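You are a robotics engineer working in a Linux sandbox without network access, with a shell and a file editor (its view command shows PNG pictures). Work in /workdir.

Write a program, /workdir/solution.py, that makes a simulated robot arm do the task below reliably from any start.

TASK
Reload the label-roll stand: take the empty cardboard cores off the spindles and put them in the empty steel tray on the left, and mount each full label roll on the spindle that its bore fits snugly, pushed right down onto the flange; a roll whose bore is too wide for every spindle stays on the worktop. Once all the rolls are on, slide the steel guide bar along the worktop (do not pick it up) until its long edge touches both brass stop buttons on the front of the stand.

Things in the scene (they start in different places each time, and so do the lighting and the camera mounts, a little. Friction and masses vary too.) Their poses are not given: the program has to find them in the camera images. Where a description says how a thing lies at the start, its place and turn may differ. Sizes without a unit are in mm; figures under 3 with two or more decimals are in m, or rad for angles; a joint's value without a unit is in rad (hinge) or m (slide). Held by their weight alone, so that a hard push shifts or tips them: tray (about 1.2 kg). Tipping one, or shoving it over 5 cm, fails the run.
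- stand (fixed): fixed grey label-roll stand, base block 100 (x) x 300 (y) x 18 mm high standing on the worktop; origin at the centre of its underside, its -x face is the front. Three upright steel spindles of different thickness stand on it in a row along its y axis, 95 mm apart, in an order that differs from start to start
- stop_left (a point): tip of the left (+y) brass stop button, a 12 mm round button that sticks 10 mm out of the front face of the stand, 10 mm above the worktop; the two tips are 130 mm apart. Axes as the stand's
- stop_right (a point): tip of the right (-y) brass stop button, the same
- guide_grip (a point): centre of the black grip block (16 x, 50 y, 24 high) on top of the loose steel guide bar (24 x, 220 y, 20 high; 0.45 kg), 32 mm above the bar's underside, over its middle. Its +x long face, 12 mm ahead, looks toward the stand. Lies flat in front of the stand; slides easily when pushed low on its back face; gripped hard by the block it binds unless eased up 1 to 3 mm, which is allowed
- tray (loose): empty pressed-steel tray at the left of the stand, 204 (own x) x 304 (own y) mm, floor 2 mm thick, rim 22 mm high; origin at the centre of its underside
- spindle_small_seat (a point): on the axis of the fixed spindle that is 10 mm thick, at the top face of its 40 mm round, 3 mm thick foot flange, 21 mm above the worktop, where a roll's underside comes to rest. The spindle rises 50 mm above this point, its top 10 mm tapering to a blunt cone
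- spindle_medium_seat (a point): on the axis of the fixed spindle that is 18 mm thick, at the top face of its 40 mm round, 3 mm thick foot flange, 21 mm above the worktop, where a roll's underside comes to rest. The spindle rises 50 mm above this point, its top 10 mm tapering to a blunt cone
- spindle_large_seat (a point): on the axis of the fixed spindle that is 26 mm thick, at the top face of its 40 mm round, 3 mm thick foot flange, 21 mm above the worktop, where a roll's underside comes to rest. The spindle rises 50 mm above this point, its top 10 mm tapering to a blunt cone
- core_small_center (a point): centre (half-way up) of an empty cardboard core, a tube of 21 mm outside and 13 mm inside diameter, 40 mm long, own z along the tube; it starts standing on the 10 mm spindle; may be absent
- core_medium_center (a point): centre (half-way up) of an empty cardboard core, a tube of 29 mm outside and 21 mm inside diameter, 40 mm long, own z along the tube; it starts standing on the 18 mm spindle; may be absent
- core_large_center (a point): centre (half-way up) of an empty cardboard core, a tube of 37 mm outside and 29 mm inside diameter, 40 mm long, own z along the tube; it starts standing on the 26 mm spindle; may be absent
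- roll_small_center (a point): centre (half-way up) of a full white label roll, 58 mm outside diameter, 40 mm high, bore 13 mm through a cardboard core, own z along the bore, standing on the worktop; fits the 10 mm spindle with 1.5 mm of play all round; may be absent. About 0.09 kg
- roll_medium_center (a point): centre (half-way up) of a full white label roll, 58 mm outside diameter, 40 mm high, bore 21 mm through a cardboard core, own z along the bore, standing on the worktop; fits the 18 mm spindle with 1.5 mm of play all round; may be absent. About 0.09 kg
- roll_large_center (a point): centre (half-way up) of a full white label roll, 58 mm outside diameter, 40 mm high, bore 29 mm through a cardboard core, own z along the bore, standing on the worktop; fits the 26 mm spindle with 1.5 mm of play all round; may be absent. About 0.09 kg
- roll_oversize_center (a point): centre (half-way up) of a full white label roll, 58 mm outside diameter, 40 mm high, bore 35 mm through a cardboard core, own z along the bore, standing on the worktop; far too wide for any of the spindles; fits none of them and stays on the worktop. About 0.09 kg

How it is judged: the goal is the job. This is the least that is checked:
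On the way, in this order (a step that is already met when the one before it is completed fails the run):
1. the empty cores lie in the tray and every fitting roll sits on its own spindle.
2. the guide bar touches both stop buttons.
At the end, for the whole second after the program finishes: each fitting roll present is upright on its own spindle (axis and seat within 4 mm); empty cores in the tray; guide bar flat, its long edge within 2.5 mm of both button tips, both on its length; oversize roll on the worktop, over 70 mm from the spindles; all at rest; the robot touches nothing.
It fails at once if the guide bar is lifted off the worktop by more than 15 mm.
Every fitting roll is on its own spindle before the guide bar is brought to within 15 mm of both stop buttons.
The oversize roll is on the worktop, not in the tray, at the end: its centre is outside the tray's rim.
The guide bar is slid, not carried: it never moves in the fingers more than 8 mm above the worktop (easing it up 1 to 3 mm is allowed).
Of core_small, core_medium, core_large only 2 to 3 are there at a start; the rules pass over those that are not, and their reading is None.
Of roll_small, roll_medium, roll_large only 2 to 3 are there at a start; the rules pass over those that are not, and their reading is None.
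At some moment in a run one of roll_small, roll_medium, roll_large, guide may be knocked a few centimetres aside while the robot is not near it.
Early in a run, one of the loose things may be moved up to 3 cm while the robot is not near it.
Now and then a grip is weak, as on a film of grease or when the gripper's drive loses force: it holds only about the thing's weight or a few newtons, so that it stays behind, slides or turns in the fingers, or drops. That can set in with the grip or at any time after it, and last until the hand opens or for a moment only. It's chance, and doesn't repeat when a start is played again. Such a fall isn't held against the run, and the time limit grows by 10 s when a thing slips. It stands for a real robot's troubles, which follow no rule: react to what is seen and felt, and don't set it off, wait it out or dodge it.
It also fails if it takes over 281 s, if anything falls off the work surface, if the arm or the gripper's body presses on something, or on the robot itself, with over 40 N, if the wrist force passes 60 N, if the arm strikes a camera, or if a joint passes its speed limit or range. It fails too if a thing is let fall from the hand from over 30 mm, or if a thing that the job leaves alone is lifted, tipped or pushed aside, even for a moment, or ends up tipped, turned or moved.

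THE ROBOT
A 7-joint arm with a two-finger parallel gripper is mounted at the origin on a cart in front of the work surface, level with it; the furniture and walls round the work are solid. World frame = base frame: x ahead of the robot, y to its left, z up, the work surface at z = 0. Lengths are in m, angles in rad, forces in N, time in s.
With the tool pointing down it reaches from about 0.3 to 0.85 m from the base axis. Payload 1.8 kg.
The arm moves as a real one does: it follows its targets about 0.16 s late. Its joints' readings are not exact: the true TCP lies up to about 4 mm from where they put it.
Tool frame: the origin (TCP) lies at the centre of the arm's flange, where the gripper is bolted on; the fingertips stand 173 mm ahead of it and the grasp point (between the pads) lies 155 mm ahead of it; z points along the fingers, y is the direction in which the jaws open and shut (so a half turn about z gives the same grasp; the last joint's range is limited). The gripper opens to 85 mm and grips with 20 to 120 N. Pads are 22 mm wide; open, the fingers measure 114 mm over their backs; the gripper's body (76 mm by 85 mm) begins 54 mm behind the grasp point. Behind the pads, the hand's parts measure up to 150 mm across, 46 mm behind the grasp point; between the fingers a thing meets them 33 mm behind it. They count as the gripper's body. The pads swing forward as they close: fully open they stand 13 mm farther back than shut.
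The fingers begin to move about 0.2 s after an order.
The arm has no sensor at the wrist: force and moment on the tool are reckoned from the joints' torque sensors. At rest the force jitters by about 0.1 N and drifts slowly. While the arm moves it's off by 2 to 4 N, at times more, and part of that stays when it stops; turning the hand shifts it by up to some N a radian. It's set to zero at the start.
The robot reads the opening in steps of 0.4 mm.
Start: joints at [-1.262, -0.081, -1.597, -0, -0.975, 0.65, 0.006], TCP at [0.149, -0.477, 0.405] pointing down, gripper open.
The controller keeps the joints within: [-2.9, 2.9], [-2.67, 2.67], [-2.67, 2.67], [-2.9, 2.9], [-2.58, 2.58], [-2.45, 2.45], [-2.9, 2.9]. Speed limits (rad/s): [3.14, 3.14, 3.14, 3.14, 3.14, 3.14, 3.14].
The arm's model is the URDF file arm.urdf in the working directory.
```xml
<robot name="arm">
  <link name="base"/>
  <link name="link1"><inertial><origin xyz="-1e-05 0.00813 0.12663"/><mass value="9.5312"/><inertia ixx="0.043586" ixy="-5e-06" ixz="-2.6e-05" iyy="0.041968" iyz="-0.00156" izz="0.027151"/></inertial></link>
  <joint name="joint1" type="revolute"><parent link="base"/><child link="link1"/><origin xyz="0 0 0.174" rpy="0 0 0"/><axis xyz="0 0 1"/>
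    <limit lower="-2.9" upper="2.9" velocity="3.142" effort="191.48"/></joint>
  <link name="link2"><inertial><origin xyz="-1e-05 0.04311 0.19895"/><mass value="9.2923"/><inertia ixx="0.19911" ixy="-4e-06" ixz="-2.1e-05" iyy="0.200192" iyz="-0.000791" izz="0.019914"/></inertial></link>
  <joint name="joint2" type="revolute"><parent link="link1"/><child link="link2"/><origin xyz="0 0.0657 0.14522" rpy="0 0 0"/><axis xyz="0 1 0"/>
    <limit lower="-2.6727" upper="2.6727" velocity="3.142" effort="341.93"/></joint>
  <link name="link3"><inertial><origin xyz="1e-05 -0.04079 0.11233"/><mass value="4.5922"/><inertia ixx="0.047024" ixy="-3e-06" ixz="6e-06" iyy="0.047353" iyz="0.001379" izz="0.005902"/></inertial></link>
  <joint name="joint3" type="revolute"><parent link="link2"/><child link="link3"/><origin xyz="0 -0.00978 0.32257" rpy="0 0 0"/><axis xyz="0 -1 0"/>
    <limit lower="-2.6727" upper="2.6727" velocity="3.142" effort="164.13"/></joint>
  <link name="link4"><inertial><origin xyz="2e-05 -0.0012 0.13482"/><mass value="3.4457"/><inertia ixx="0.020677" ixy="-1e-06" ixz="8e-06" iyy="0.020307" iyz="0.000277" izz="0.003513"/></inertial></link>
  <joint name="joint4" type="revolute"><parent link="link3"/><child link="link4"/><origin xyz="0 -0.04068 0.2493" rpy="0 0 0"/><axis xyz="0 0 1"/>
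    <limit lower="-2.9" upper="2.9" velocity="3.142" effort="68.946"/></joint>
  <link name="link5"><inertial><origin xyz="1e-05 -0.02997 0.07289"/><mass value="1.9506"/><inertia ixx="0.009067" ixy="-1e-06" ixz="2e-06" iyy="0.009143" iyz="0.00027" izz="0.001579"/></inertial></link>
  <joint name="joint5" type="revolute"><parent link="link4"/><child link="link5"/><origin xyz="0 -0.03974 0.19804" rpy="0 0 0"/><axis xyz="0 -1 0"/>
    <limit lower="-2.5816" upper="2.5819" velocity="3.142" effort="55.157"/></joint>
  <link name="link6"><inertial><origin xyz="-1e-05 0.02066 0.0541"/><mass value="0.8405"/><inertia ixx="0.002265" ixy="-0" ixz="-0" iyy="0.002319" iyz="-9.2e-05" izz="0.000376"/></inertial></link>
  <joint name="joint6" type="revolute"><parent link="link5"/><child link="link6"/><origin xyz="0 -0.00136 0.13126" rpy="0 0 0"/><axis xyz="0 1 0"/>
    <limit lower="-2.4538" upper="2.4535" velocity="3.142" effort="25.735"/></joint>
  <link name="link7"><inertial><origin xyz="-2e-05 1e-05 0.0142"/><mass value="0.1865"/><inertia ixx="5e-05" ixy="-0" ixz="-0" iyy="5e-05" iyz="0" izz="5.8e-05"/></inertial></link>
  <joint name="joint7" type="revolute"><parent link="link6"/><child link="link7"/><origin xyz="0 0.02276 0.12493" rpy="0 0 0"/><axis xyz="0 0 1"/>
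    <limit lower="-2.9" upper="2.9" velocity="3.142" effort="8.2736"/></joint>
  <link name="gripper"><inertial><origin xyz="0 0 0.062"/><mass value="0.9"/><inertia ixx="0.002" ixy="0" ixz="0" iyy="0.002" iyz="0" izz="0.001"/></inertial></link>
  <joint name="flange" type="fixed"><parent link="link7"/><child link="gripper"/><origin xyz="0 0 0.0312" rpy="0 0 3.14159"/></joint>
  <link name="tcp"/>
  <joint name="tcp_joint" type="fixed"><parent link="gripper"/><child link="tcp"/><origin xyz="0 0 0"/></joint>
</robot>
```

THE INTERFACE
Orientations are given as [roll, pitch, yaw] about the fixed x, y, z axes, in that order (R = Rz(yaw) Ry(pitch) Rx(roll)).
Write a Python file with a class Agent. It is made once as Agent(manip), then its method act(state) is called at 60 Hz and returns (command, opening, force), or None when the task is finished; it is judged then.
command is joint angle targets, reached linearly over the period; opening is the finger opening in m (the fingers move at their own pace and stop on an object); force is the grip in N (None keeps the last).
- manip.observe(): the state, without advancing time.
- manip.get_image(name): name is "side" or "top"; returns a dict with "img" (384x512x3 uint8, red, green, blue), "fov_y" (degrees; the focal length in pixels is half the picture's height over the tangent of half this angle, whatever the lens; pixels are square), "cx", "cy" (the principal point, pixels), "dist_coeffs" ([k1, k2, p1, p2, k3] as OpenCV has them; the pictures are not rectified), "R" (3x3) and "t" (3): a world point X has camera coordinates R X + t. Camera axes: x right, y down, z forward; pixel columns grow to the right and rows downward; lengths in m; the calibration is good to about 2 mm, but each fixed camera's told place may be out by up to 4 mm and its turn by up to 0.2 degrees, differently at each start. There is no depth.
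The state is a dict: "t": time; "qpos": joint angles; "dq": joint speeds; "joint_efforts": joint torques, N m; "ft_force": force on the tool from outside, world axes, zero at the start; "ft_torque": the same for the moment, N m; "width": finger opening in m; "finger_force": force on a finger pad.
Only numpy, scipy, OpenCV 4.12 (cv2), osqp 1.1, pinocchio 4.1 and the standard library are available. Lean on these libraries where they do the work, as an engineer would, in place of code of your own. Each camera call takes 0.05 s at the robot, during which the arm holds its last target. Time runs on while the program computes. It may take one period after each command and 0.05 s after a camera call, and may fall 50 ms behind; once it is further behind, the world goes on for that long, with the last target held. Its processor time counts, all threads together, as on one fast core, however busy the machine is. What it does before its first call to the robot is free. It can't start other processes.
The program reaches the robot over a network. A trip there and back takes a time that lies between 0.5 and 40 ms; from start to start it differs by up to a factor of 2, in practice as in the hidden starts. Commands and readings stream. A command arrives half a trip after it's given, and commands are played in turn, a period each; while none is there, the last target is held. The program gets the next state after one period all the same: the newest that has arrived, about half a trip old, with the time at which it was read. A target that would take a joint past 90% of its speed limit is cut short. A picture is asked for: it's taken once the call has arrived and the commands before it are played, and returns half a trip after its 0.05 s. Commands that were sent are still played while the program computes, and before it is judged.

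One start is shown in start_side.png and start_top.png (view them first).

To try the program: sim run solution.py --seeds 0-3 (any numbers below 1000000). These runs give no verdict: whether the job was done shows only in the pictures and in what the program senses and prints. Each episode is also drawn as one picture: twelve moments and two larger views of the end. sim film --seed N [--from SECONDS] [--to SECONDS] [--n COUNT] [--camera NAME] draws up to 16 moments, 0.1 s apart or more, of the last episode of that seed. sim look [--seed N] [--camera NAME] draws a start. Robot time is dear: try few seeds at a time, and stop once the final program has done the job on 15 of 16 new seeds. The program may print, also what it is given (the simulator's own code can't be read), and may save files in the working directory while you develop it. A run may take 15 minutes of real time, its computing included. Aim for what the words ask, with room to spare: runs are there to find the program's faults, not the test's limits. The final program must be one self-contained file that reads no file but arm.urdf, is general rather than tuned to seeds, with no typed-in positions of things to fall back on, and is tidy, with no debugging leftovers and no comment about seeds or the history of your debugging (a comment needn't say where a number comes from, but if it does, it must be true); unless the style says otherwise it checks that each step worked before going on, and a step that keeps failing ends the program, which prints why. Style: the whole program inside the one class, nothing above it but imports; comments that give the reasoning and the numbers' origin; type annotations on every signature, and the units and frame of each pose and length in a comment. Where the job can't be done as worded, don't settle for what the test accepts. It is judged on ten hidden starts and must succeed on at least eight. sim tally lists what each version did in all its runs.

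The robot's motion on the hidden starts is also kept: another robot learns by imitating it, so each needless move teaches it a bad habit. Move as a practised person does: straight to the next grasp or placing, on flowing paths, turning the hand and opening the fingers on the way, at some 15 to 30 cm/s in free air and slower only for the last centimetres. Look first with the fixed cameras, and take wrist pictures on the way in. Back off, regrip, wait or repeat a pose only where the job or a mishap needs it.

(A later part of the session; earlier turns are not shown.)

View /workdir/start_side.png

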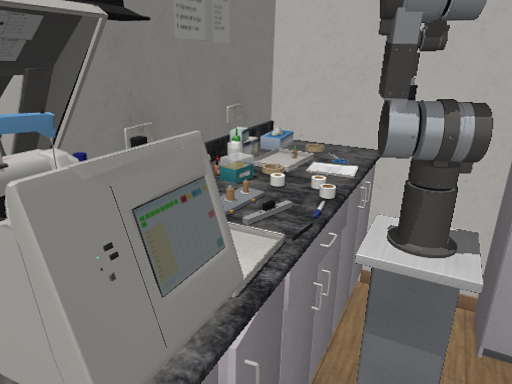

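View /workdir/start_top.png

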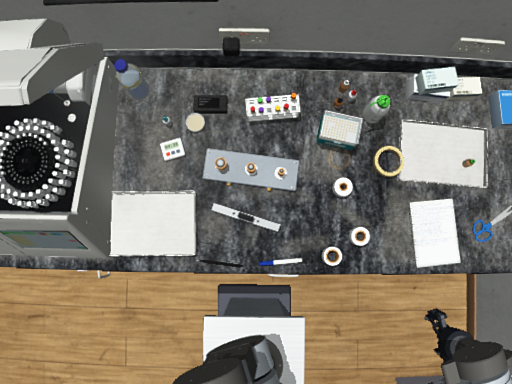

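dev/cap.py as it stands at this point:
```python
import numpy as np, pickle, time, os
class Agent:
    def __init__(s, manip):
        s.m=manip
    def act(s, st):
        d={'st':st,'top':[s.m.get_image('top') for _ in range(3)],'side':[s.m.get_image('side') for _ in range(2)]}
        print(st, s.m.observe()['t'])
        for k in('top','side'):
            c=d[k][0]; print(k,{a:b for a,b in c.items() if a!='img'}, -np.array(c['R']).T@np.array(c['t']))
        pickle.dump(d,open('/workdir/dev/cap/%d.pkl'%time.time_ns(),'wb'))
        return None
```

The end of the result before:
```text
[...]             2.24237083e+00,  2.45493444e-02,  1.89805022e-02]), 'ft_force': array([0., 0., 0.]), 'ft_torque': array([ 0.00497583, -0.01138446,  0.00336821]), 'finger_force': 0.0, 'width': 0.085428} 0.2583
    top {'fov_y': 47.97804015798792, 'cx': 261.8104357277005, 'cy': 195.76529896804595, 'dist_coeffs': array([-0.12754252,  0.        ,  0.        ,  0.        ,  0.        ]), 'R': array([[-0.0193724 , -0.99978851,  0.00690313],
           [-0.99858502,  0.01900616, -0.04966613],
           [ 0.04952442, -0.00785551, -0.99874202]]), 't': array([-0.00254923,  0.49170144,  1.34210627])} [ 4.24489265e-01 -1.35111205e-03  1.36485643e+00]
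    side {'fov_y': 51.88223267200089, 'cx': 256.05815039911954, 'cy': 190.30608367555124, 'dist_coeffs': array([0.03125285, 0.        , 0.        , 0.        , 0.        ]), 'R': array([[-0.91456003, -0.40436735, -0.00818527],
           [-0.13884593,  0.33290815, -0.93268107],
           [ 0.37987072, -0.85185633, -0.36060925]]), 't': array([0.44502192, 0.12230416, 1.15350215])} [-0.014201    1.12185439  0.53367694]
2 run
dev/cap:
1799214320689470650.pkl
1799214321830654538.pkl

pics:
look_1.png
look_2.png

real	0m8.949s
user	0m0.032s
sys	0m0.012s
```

```bash
cd /workdir; sed -i '/print/d;/for k in/d' dev/cap.py; sim run dev/cap.py --seeds 2-11 | grep -c ran; cd dev; i=0; for f in $(ls cap); do mv cap/$f cap/s$i.pkl; i=$((i+1)); done; ls cap
cat > v.py <<'E'
import pickle,cv2,numpy as np
ims=[];sd=[]
for i in range(12):
    d=pickle.load(open(f'cap/s{i}.pkl','rb'))
    a=d['top'][0]['img'];b=d['top'][1]['img']
    print(i,(a.astype(float)-b).std(), a.mean(), d['top'][0]['dist_coeffs'][0],d['top'][0]['fov_y'])
    ims.append(cv2.resize(a[110:290,90:430,::-1],None,fx=2,fy=2,interpolation=cv2.INTER_CUBIC))
cv2.imwrite('a.png',np.vstack([np.hstack(ims[i:i+3]) for i in range(0,12,3)]))
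d=pickle.load(open(f'cap/s0.pkl','rb'))
cv2.imwrite('b.png',cv2.resize(d['top'][0]['img'][135:275,180:400,::-1],None,fx=7,fy=7,interpolation=cv2.INTER_NEAREST))
cv2.imwrite('c.png',cv2.resize(d['side'][0]['img'][140:290,170:380,::-1],None,fx=7,fy=7,interpolation=cv2.INTER_NEAREST))
E
python3 v.py
```

View /workdir/dev/a.png

View /workdir/dev/b.png

View /workdir/dev/c.png

```text
10
s0.pkl
s1.pkl
s10.pkl
s11.pkl
s2.pkl
s3.pkl
s4.pkl
s5.pkl
s6.pkl
s7.pkl
s8.pkl
s9.pkl
0 1.3637269444286222 99.54180399576823 -0.12754252109904216 47.97804015798792
1 1.3333591936166347 109.12881469726562 -0.12754252109904216 47.97804015798792
2 1.3317097540586966 104.83877393934462 -0.12754252109904216 47.97804015798792
3 1.3802847842476016 105.30595228407118 -0.12754252109904216 47.97804015798792
4 1.3947665943663274 99.41232638888889 -0.12754252109904216 47.97804015798792
5 1.347454953929913 105.53693474663629 -0.12754252109904216 47.97804015798792
6 1.3923514773387533 90.14354960123698 -0.12754252109904216 47.97804015798792
7 1.3651434234832749 104.60349697536893 -0.12754252109904216 47.97804015798792
8 1.3650680029859683 104.34549628363715 -0.12754252109904216 47.97804015798792
9 1.4192164315860967 87.27609422471788 -0.12754252109904216 47.97804015798792
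10 1.3351637500084932 113.15181138780382 -0.12754252109904216 47.97804015798792
11 1.346861409222128 106.23089090983073 -0.12754252109904216 47.97804015798792
```

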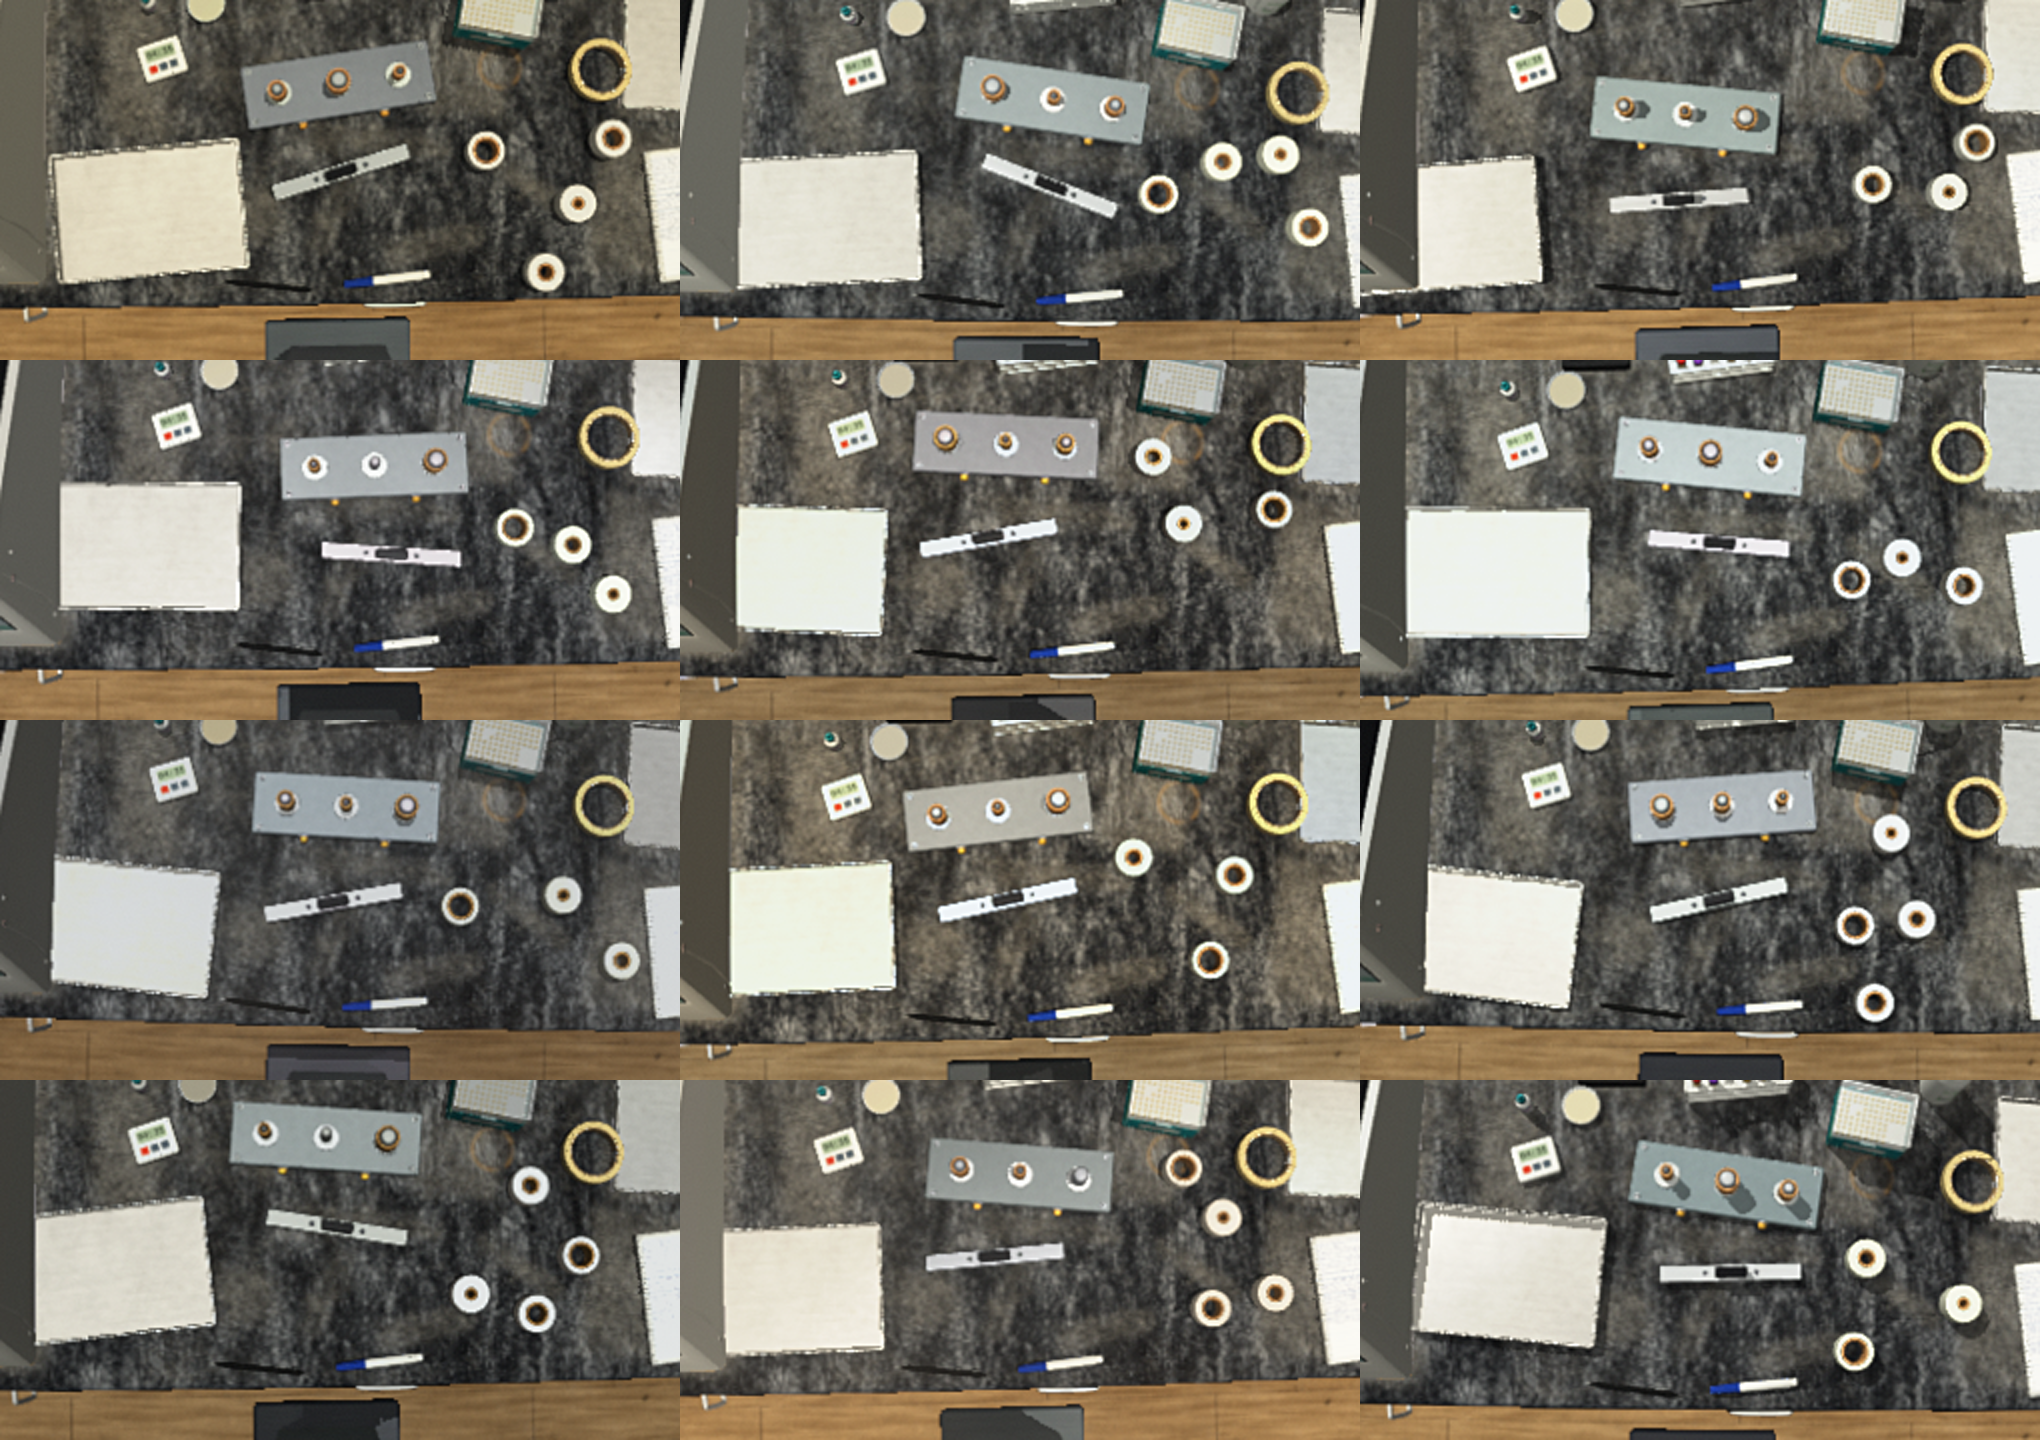

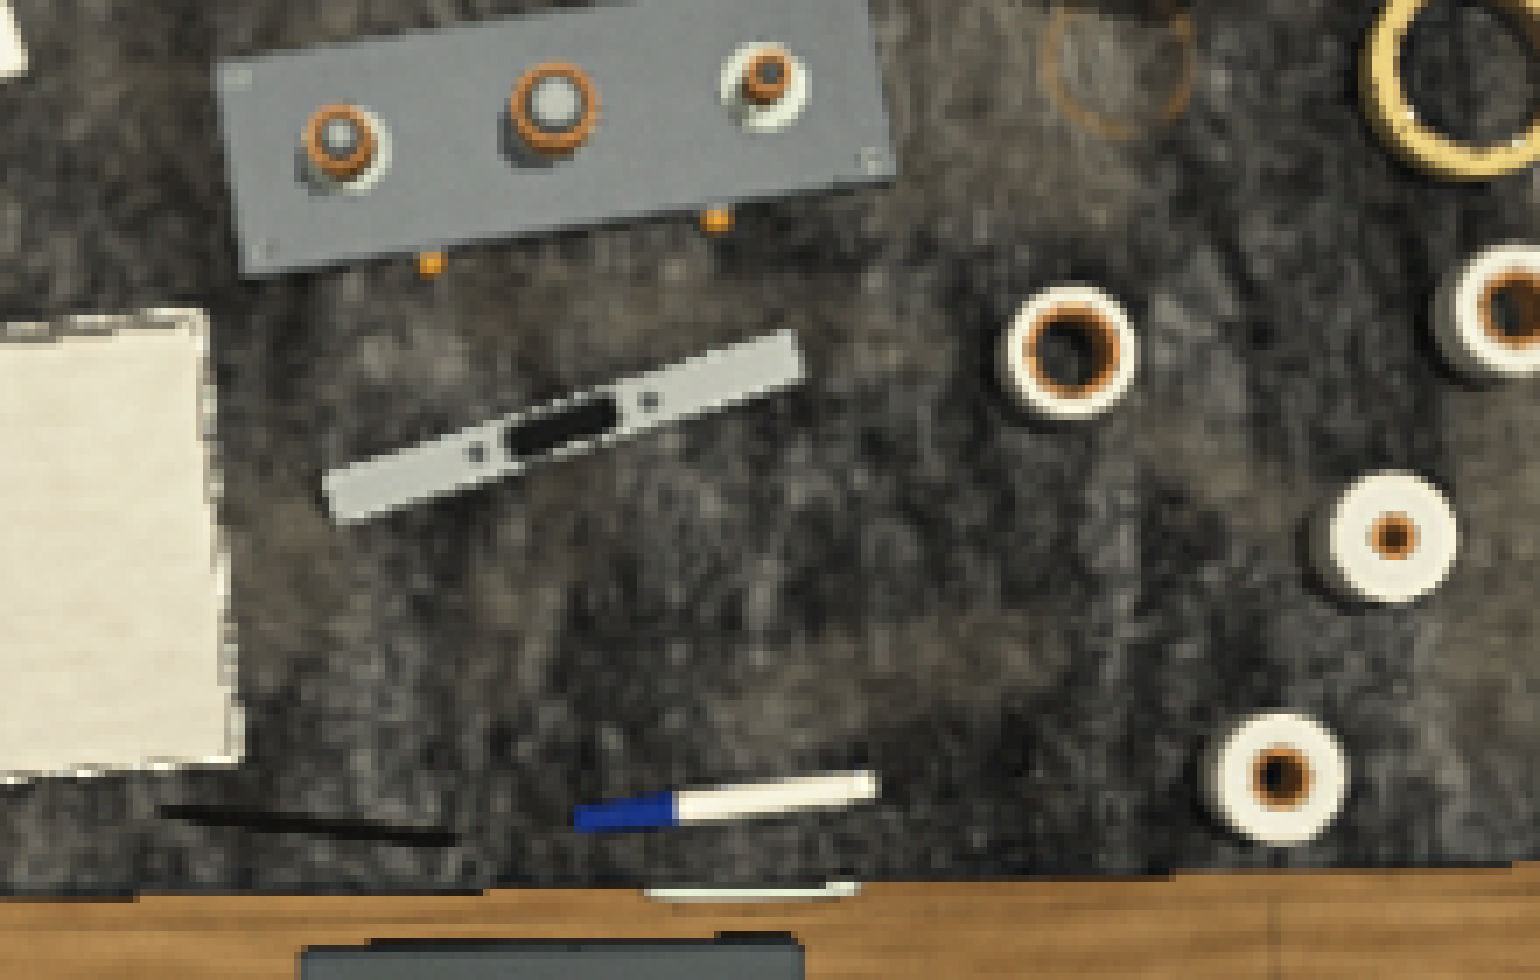

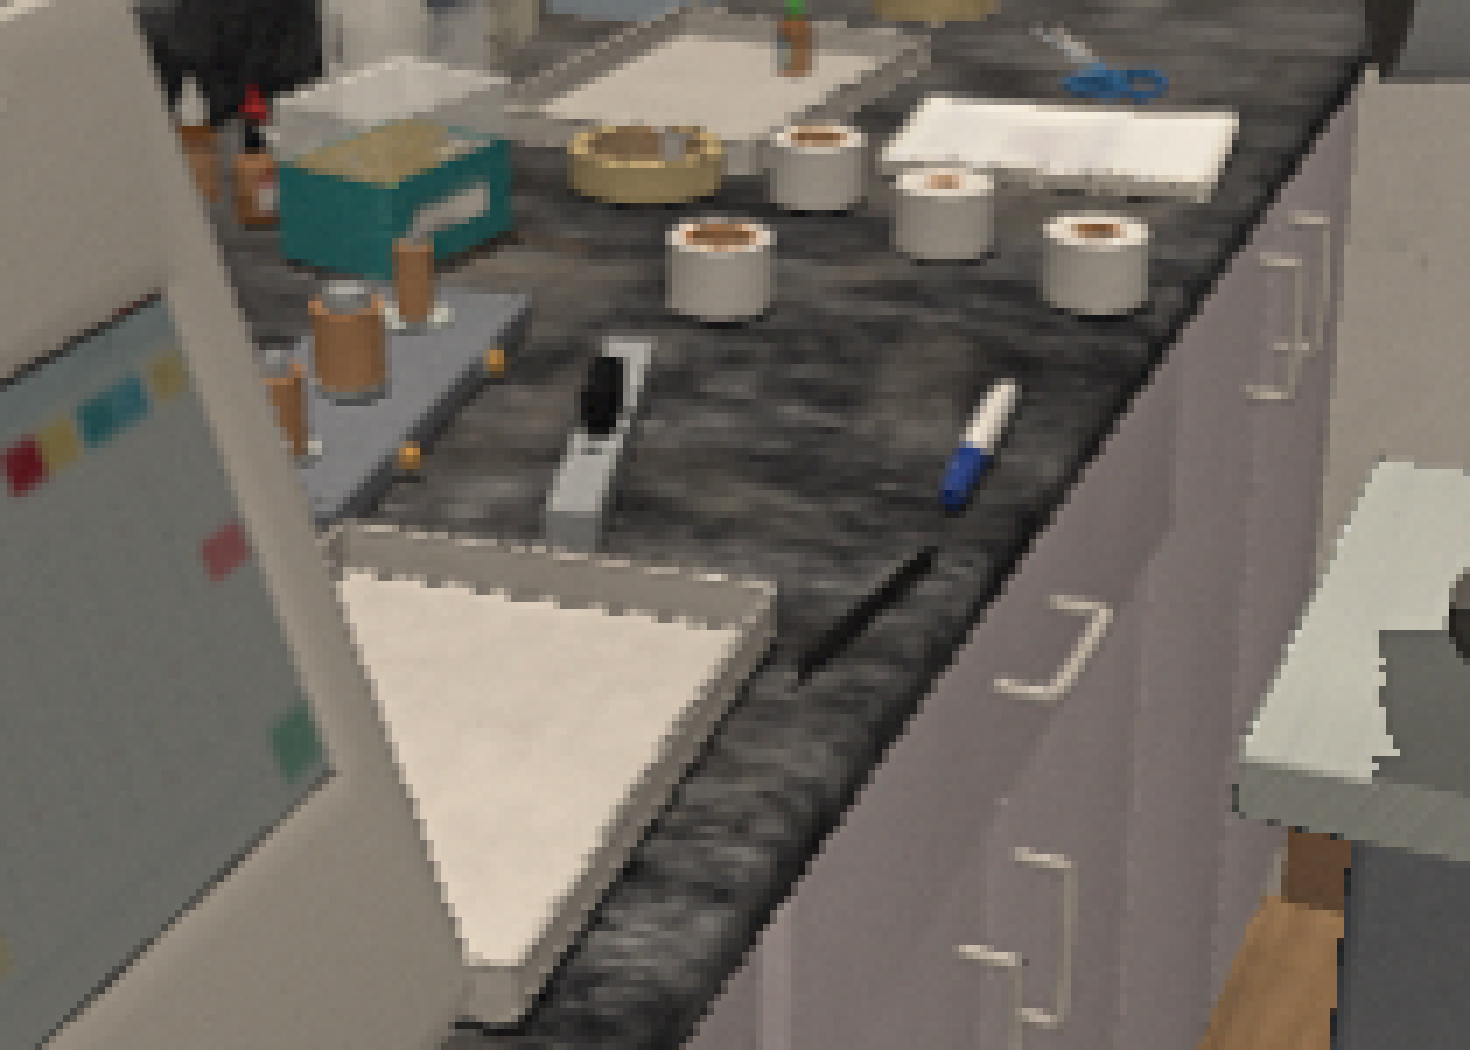

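```bash
cd /workdir/dev; cat > u.py <<'E'
import pickle,cv2,numpy as np
def load(i): return pickle.load(open(f'/workdir/dev/cap/s{i}.pkl','rb'))
def proj(c,P):
    Q=P@c['R'].T+c['t']; x=Q[...,0]/Q[...,2]; y=Q[...,1]/Q[...,2]
    f=192/np.tan(np.radians(c['fov_y'])/2); k=1+c['dist_coeffs'][0]*(x*x+y*y)
    return np.stack([f*x*k+c['cx'],f*y*k+c['cy']],-1)
def ortho(c,z,x0,x1,y0,y1,r):
    X,Y=np.meshgrid(np.arange(x1,x0,-r),np.arange(y1,y0,-r),indexing='ij')
    uv=proj(c,np.stack([X,Y,X*0+z],-1)).astype(np.float32)
    return cv2.remap(c['img'],uv[...,0],uv[...,1],cv2.INTER_CUBIC)
E
cat > v.py <<'E'
from u import *
c=load(0)['top'][0]
o=ortho(c,0.02,0.2,1.0,-0.8,0.8,0.001)[...,::-1].copy()
for x in np.arange(0.2,1,0.1): cv2.line(o,(0,int((1-x)*1000)),(1600,int((1-x)*1000)),(0,255,0)); cv2.putText(o,'%.1f'%x,(0,int((1-x)*1000)),0,.5,(0,255,255))
for y in np.arange(-.8,.8,0.1): cv2.line(o,(int((.8-y)*1000),0),(int((.8-y)*1000),800),(0,255,0)); cv2.putText(o,'%.1f'%y,(int((.8-y)*1000),20),0,.5,(0,255,255))
cv2.imwrite('a.png',o)
ims=[ortho(load(i)['top'][0],0.06,0.50,0.70,-0.21,0.21,0.0006)[...,::-1] for i in range(12)]
cv2.imwrite('b.png',np.vstack([np.hstack(ims[i:i+3]) for i in range(0,12,3)]))
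E
python3 v.py
```

View /workdir/dev/a.png

View /workdir/dev/b.png

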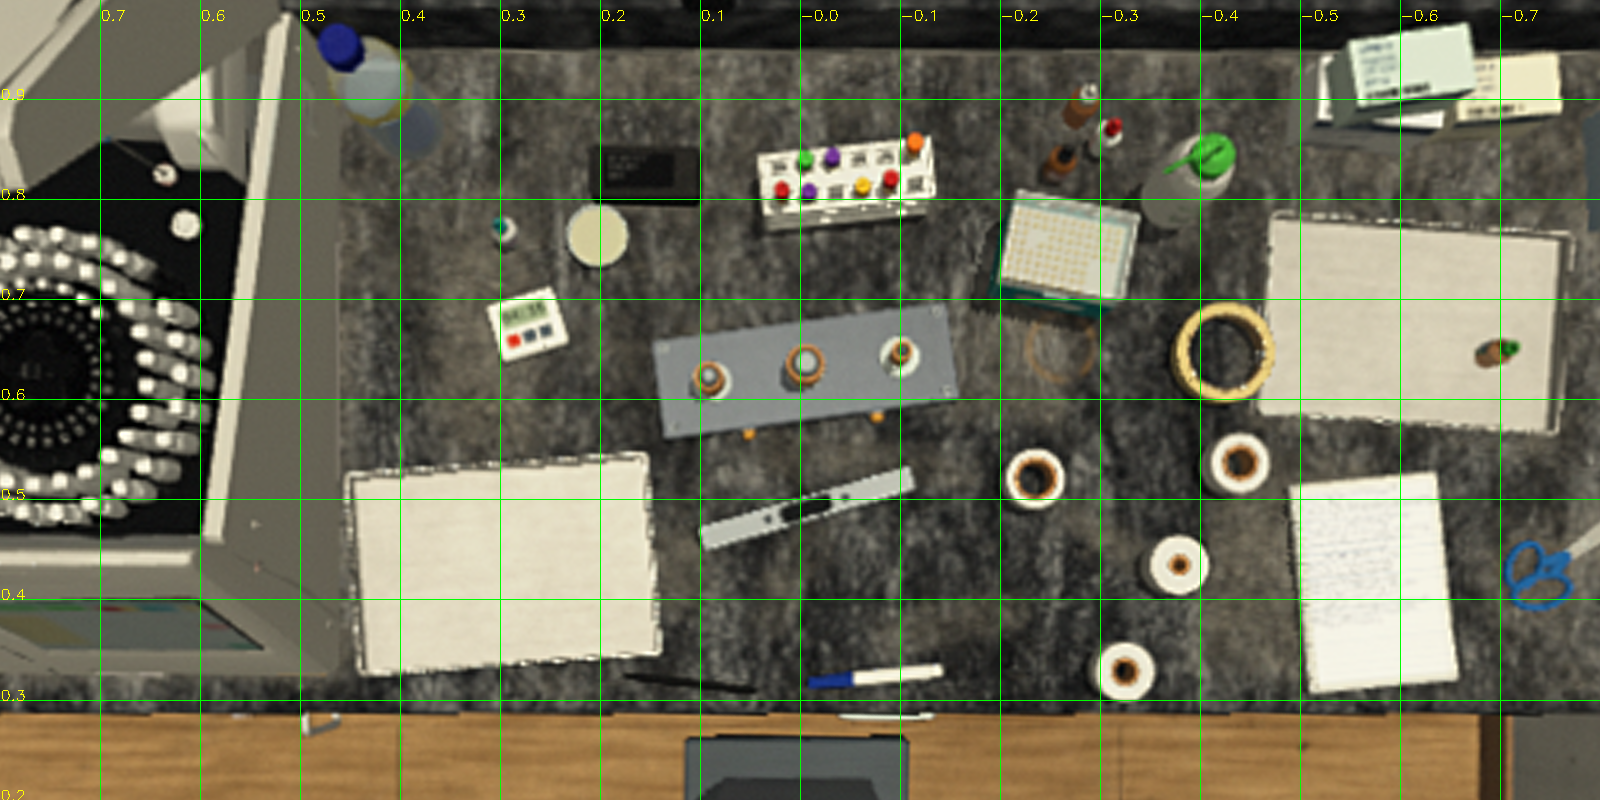

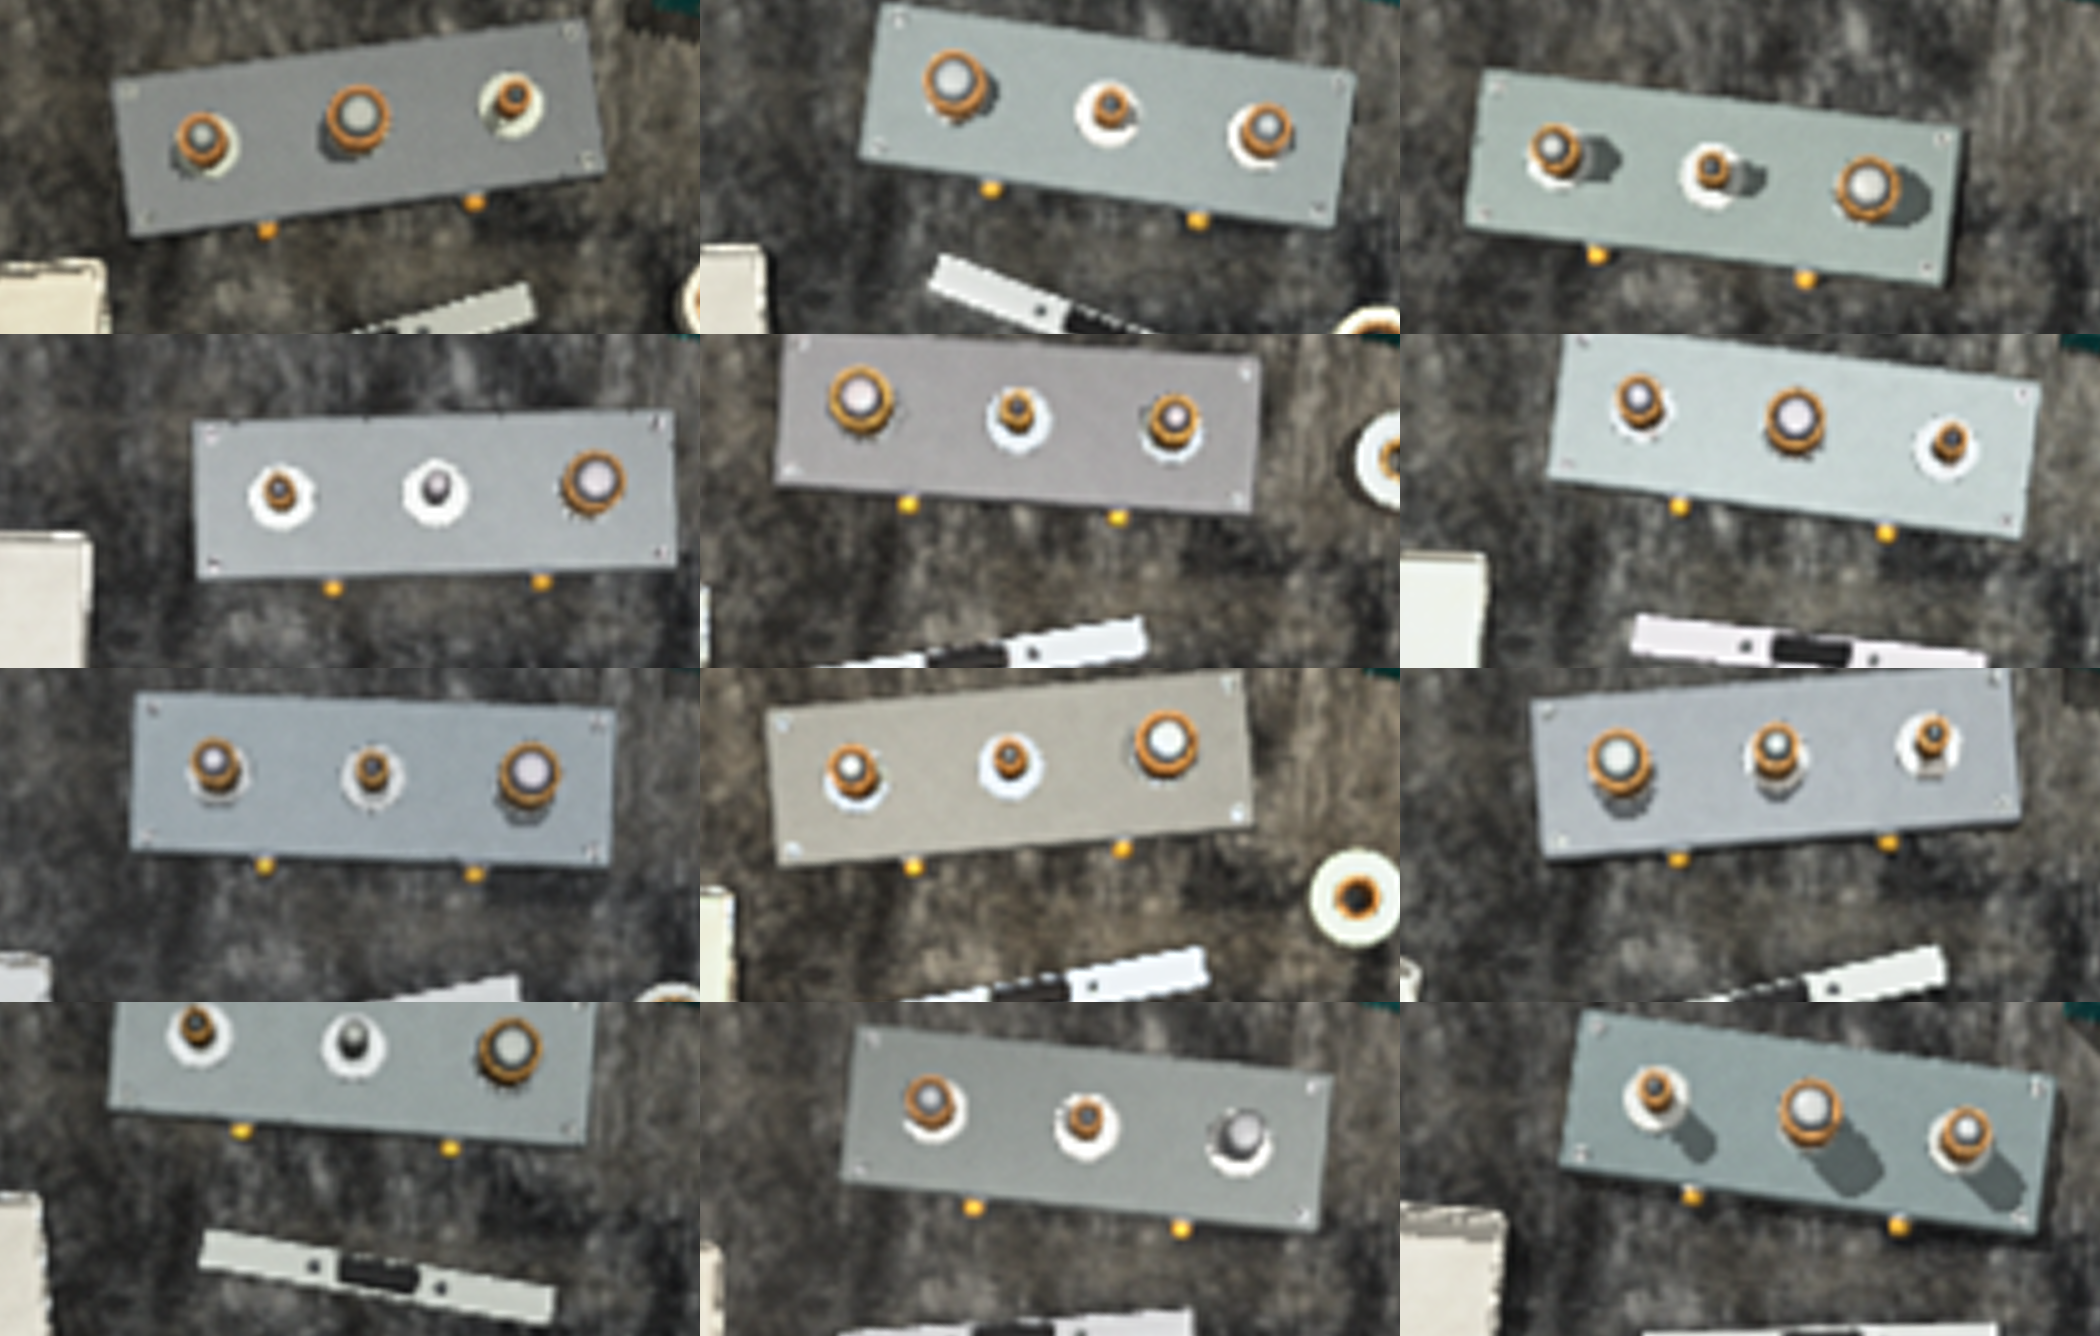

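```bash
cd /workdir/dev; cat > ident.py <<'E'
import numpy as np, pickle, time, pinocchio as pin
class Agent:
    def __init__(s, manip):
        s.m=manip; s.M=pin.buildModelFromUrdf('arm.urdf'); s.D=s.M.createData(); s.f=s.M.getFrameId('tcp'); s.g=s.run(); s.log=[]; s.w=0.085
    def fk(s,q):
        pin.framesForwardKinematics(s.M,s.D,q); T=s.D.oMf[s.f]; return T.translation+T.rotation[:,2]*0.155,T.rotation.copy()
    def ik(s,p,yaw):
        R=pin.rpy.rpyToMatrix(np.pi,0,yaw); q=s.q.copy()
        for i in range(3):
            pin.framesForwardKinematics(s.M,s.D,q); T=s.D.oMf[s.f]
            e=np.r_[p-R[:,2]*.155-T.translation,pin.log3(R@T.rotation.T)]
            J=pin.computeFrameJacobian(s.M,s.D,q,s.f,pin.LOCAL_WORLD_ALIGNED); J[:,5]=0
            q+=np.linalg.lstsq(J,e,rcond=None)[0]
        s.q=q
    def go(s,p,yaw,T,lin=False):
        p0,y0=s.p.copy(),s.yaw; n=int(T*60)
        for i in range(1,n+1):
            u=i/n
            if not lin: u=u**3*(10-15*u+6*u*u)
            s.p=p0+(np.array(p)-p0)*u; s.yaw=y0+(yaw-y0)*u; s.ik(s.p,s.yaw); yield
    def wait(s,T):
        for i in range(int(T*60)): yield
    def run(s):
        s.q=s.st['qpos'].copy(); s.p,R=s.fk(s.q); s.yaw=pin.rpy.matrixToRpy(R)[2]; print(s.p,pin.rpy.matrixToRpy(R))
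        y=s.yaw
        yield from s.wait(.5)
        yield from s.go([.6,0,.15],y+1.2,2.5); yield from s.wait(1); s.pic()
        s.w=0.04; yield from s.wait(1); s.w=0; yield from s.wait(1)
        yield from s.go([.6,0,.12],y+1.2,1,True); yield from s.wait(.7)
        yield from s.go([.6,0.003,.12],y+1.2,.5); yield from s.wait(.7)
        yield from s.go([.6,0.0,.12],y+1.2,.5); yield from s.wait(.7)
        yield from s.go([.603,0.0,.12],y+1.2,.5); yield from s.wait(.7)
        yield from s.go([.6,0.0,.12],y+1.2,.5); yield from s.wait(.7)
        yield from s.go([.40,-0.08,.10],y+1.2,1.2); s.pic()
        yield from s.go([.40,-0.08,.03],y+1.2,1); yield from s.wait(.5)
        f0=s.st['ft_force'][2]
        while s.st['ft_force'][2]-f0<15 and s.p[2]>0.0:
            s.p[2]-=0.005/60; s.ik(s.p,s.yaw); yield
        yield from s.wait(1)
        yield from s.go([.40,-0.08,.10],y+1.2,1); yield from s.wait(.5)
    def pic(s):
        s.pics=getattr(s,'pics',[])+[(s.m.get_image('top'),s.m.get_image('side'))]
    def act(s, st):
        s.st=st
        try: next(s.g)
        except StopIteration:
            pickle.dump((s.log,s.pics),open('/workdir/dev/ident.pkl','wb')); return None
        s.log.append(np.r_[st['t'],s.p,s.fk(st['qpos'])[0],st['ft_force'],st['ft_torque'],s.w,st['width'],st['finger_force'],s.q,st['qpos'],st['dq']])
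        return s.q.copy(),s.w,20.
E
cd ..; sim run dev/ident.py --seeds 2; cd dev
cat > plot.py <<'E'
import cv2,numpy as np
COL=[(0,0,220),(0,150,0),(220,0,0),(0,150,200),(160,0,160),(0,0,0),(150,150,0)]
def plot(t,panels,fn,W=1700,H=230,marks=()):
    out=[]
    for name,Y in panels:
        Y=np.asarray(Y,float).reshape(len(t),-1); im=np.full((H,W,3),255,np.uint8); lo,hi=Y.min(),Y.max()+1e-9
        X=lambda t_:60+(t_-t[0])/(t[-1]-t[0])*(W-70); Yp=lambda y:H-15-(y-lo)/(hi-lo)*(H-30)
        for v in np.linspace(lo,hi,5): cv2.line(im,(60,int(Yp(v))),(W,int(Yp(v))),(225,)*3); cv2.putText(im,'%.3g'%v,(0,int(Yp(v))+4),0,.4,(0,0,0))
        st=1 if t[-1]-t[0]>6 else .25
        for v in np.arange(np.ceil(t[0]),t[-1],st): cv2.line(im,(int(X(v)),0),(int(X(v)),H),(225,)*3); cv2.putText(im,'%g'%v,(int(X(v)),H-2),0,.35,(0,0,0))
        for k in range(Y.shape[1]): cv2.polylines(im,[np.int32(np.c_[X(t),Yp(Y[:,k])])],False,COL[k%7],1,cv2.LINE_AA)
        cv2.putText(im,name,(70,14),0,.5,(0,0,0)); out.append(im)
    cv2.imwrite(fn,np.vstack(out))
E
cat > v.py <<'E'
from plot import *; import pickle
L,P=pickle.load(open('ident.pkl','rb')); L=np.array(L); t=L[:,0]
plot(t,[('err mm',np.clip((L[:,4:7]-L[:,1:4])*1e3,-8,8)),('p',L[:,1:7]),('F',L[:,7:10]),('M',L[:,10:13]),('w',L[:,13:15]),('ff',L[:,15])],'a.png')
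print(np.round(np.diff(t)[np.diff(t)>.025],3))
cv2.imwrite('b.png',np.vstack([np.hstack([a['img'],b['img']]) for a,b in P])[...,::-1])
# FIR
u=L[:240,16];y=L[:240,23]
for i in range(380,470,3): print(np.round([t[i],L[i,3]*1e3,L[i,6]*1e3],2))
E
python3 v.py
```

View /workdir/dev/a.png

View /workdir/dev/b.png

```text
seed 2: ran (21.64 s)
  peaks (forces smoothed over 0.04 s; joint_speed as a share of its limit): {'wrist_N': 22.62, 'joint_speed': 0.35}
  printed:
    [ 0.14917785 -0.47577128  0.24657383] [-3.14031991  0.00804385 -1.26797525]
seed 2 drawn, picture: /workdir/pics/film_13_2.png
1 run
[0.117 0.125]
[  6.43 139.5  148.05]
[  6.48 138.   145.8 ]
[  6.53 136.5  143.24]
[  6.58 135.   140.97]
[  6.63 133.5  139.09]
[  6.68 132.   137.45]
[  6.73 130.5  135.88]
[  6.78 129.   134.31]
[  6.83 127.5  132.73]
[  6.88 126.   131.15]
[  6.93 124.5  129.59]
[  6.98 123.   128.05]
[  7.03 121.5  126.52]
[  7.08 120.   125.  ]
[  7.13 120.   123.48]
[  7.18 120.   121.99]
[  7.23 120.   120.73]
[  7.28 120.   120.06]
[  7.33 120.   119.97]
[  7.38 120.   120.14]
[  7.43 120.   120.22]
[  7.48 120.   120.11]
[  7.53 120.   120.04]
[  7.58 120.   120.14]
[  7.63 120.   120.19]
[  7.68 120.   120.12]
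[  7.73 120.   120.07]
[  7.78 120.   120.12]
[  7.83 120.   120.18]
[  7.88 120.   120.13]
```

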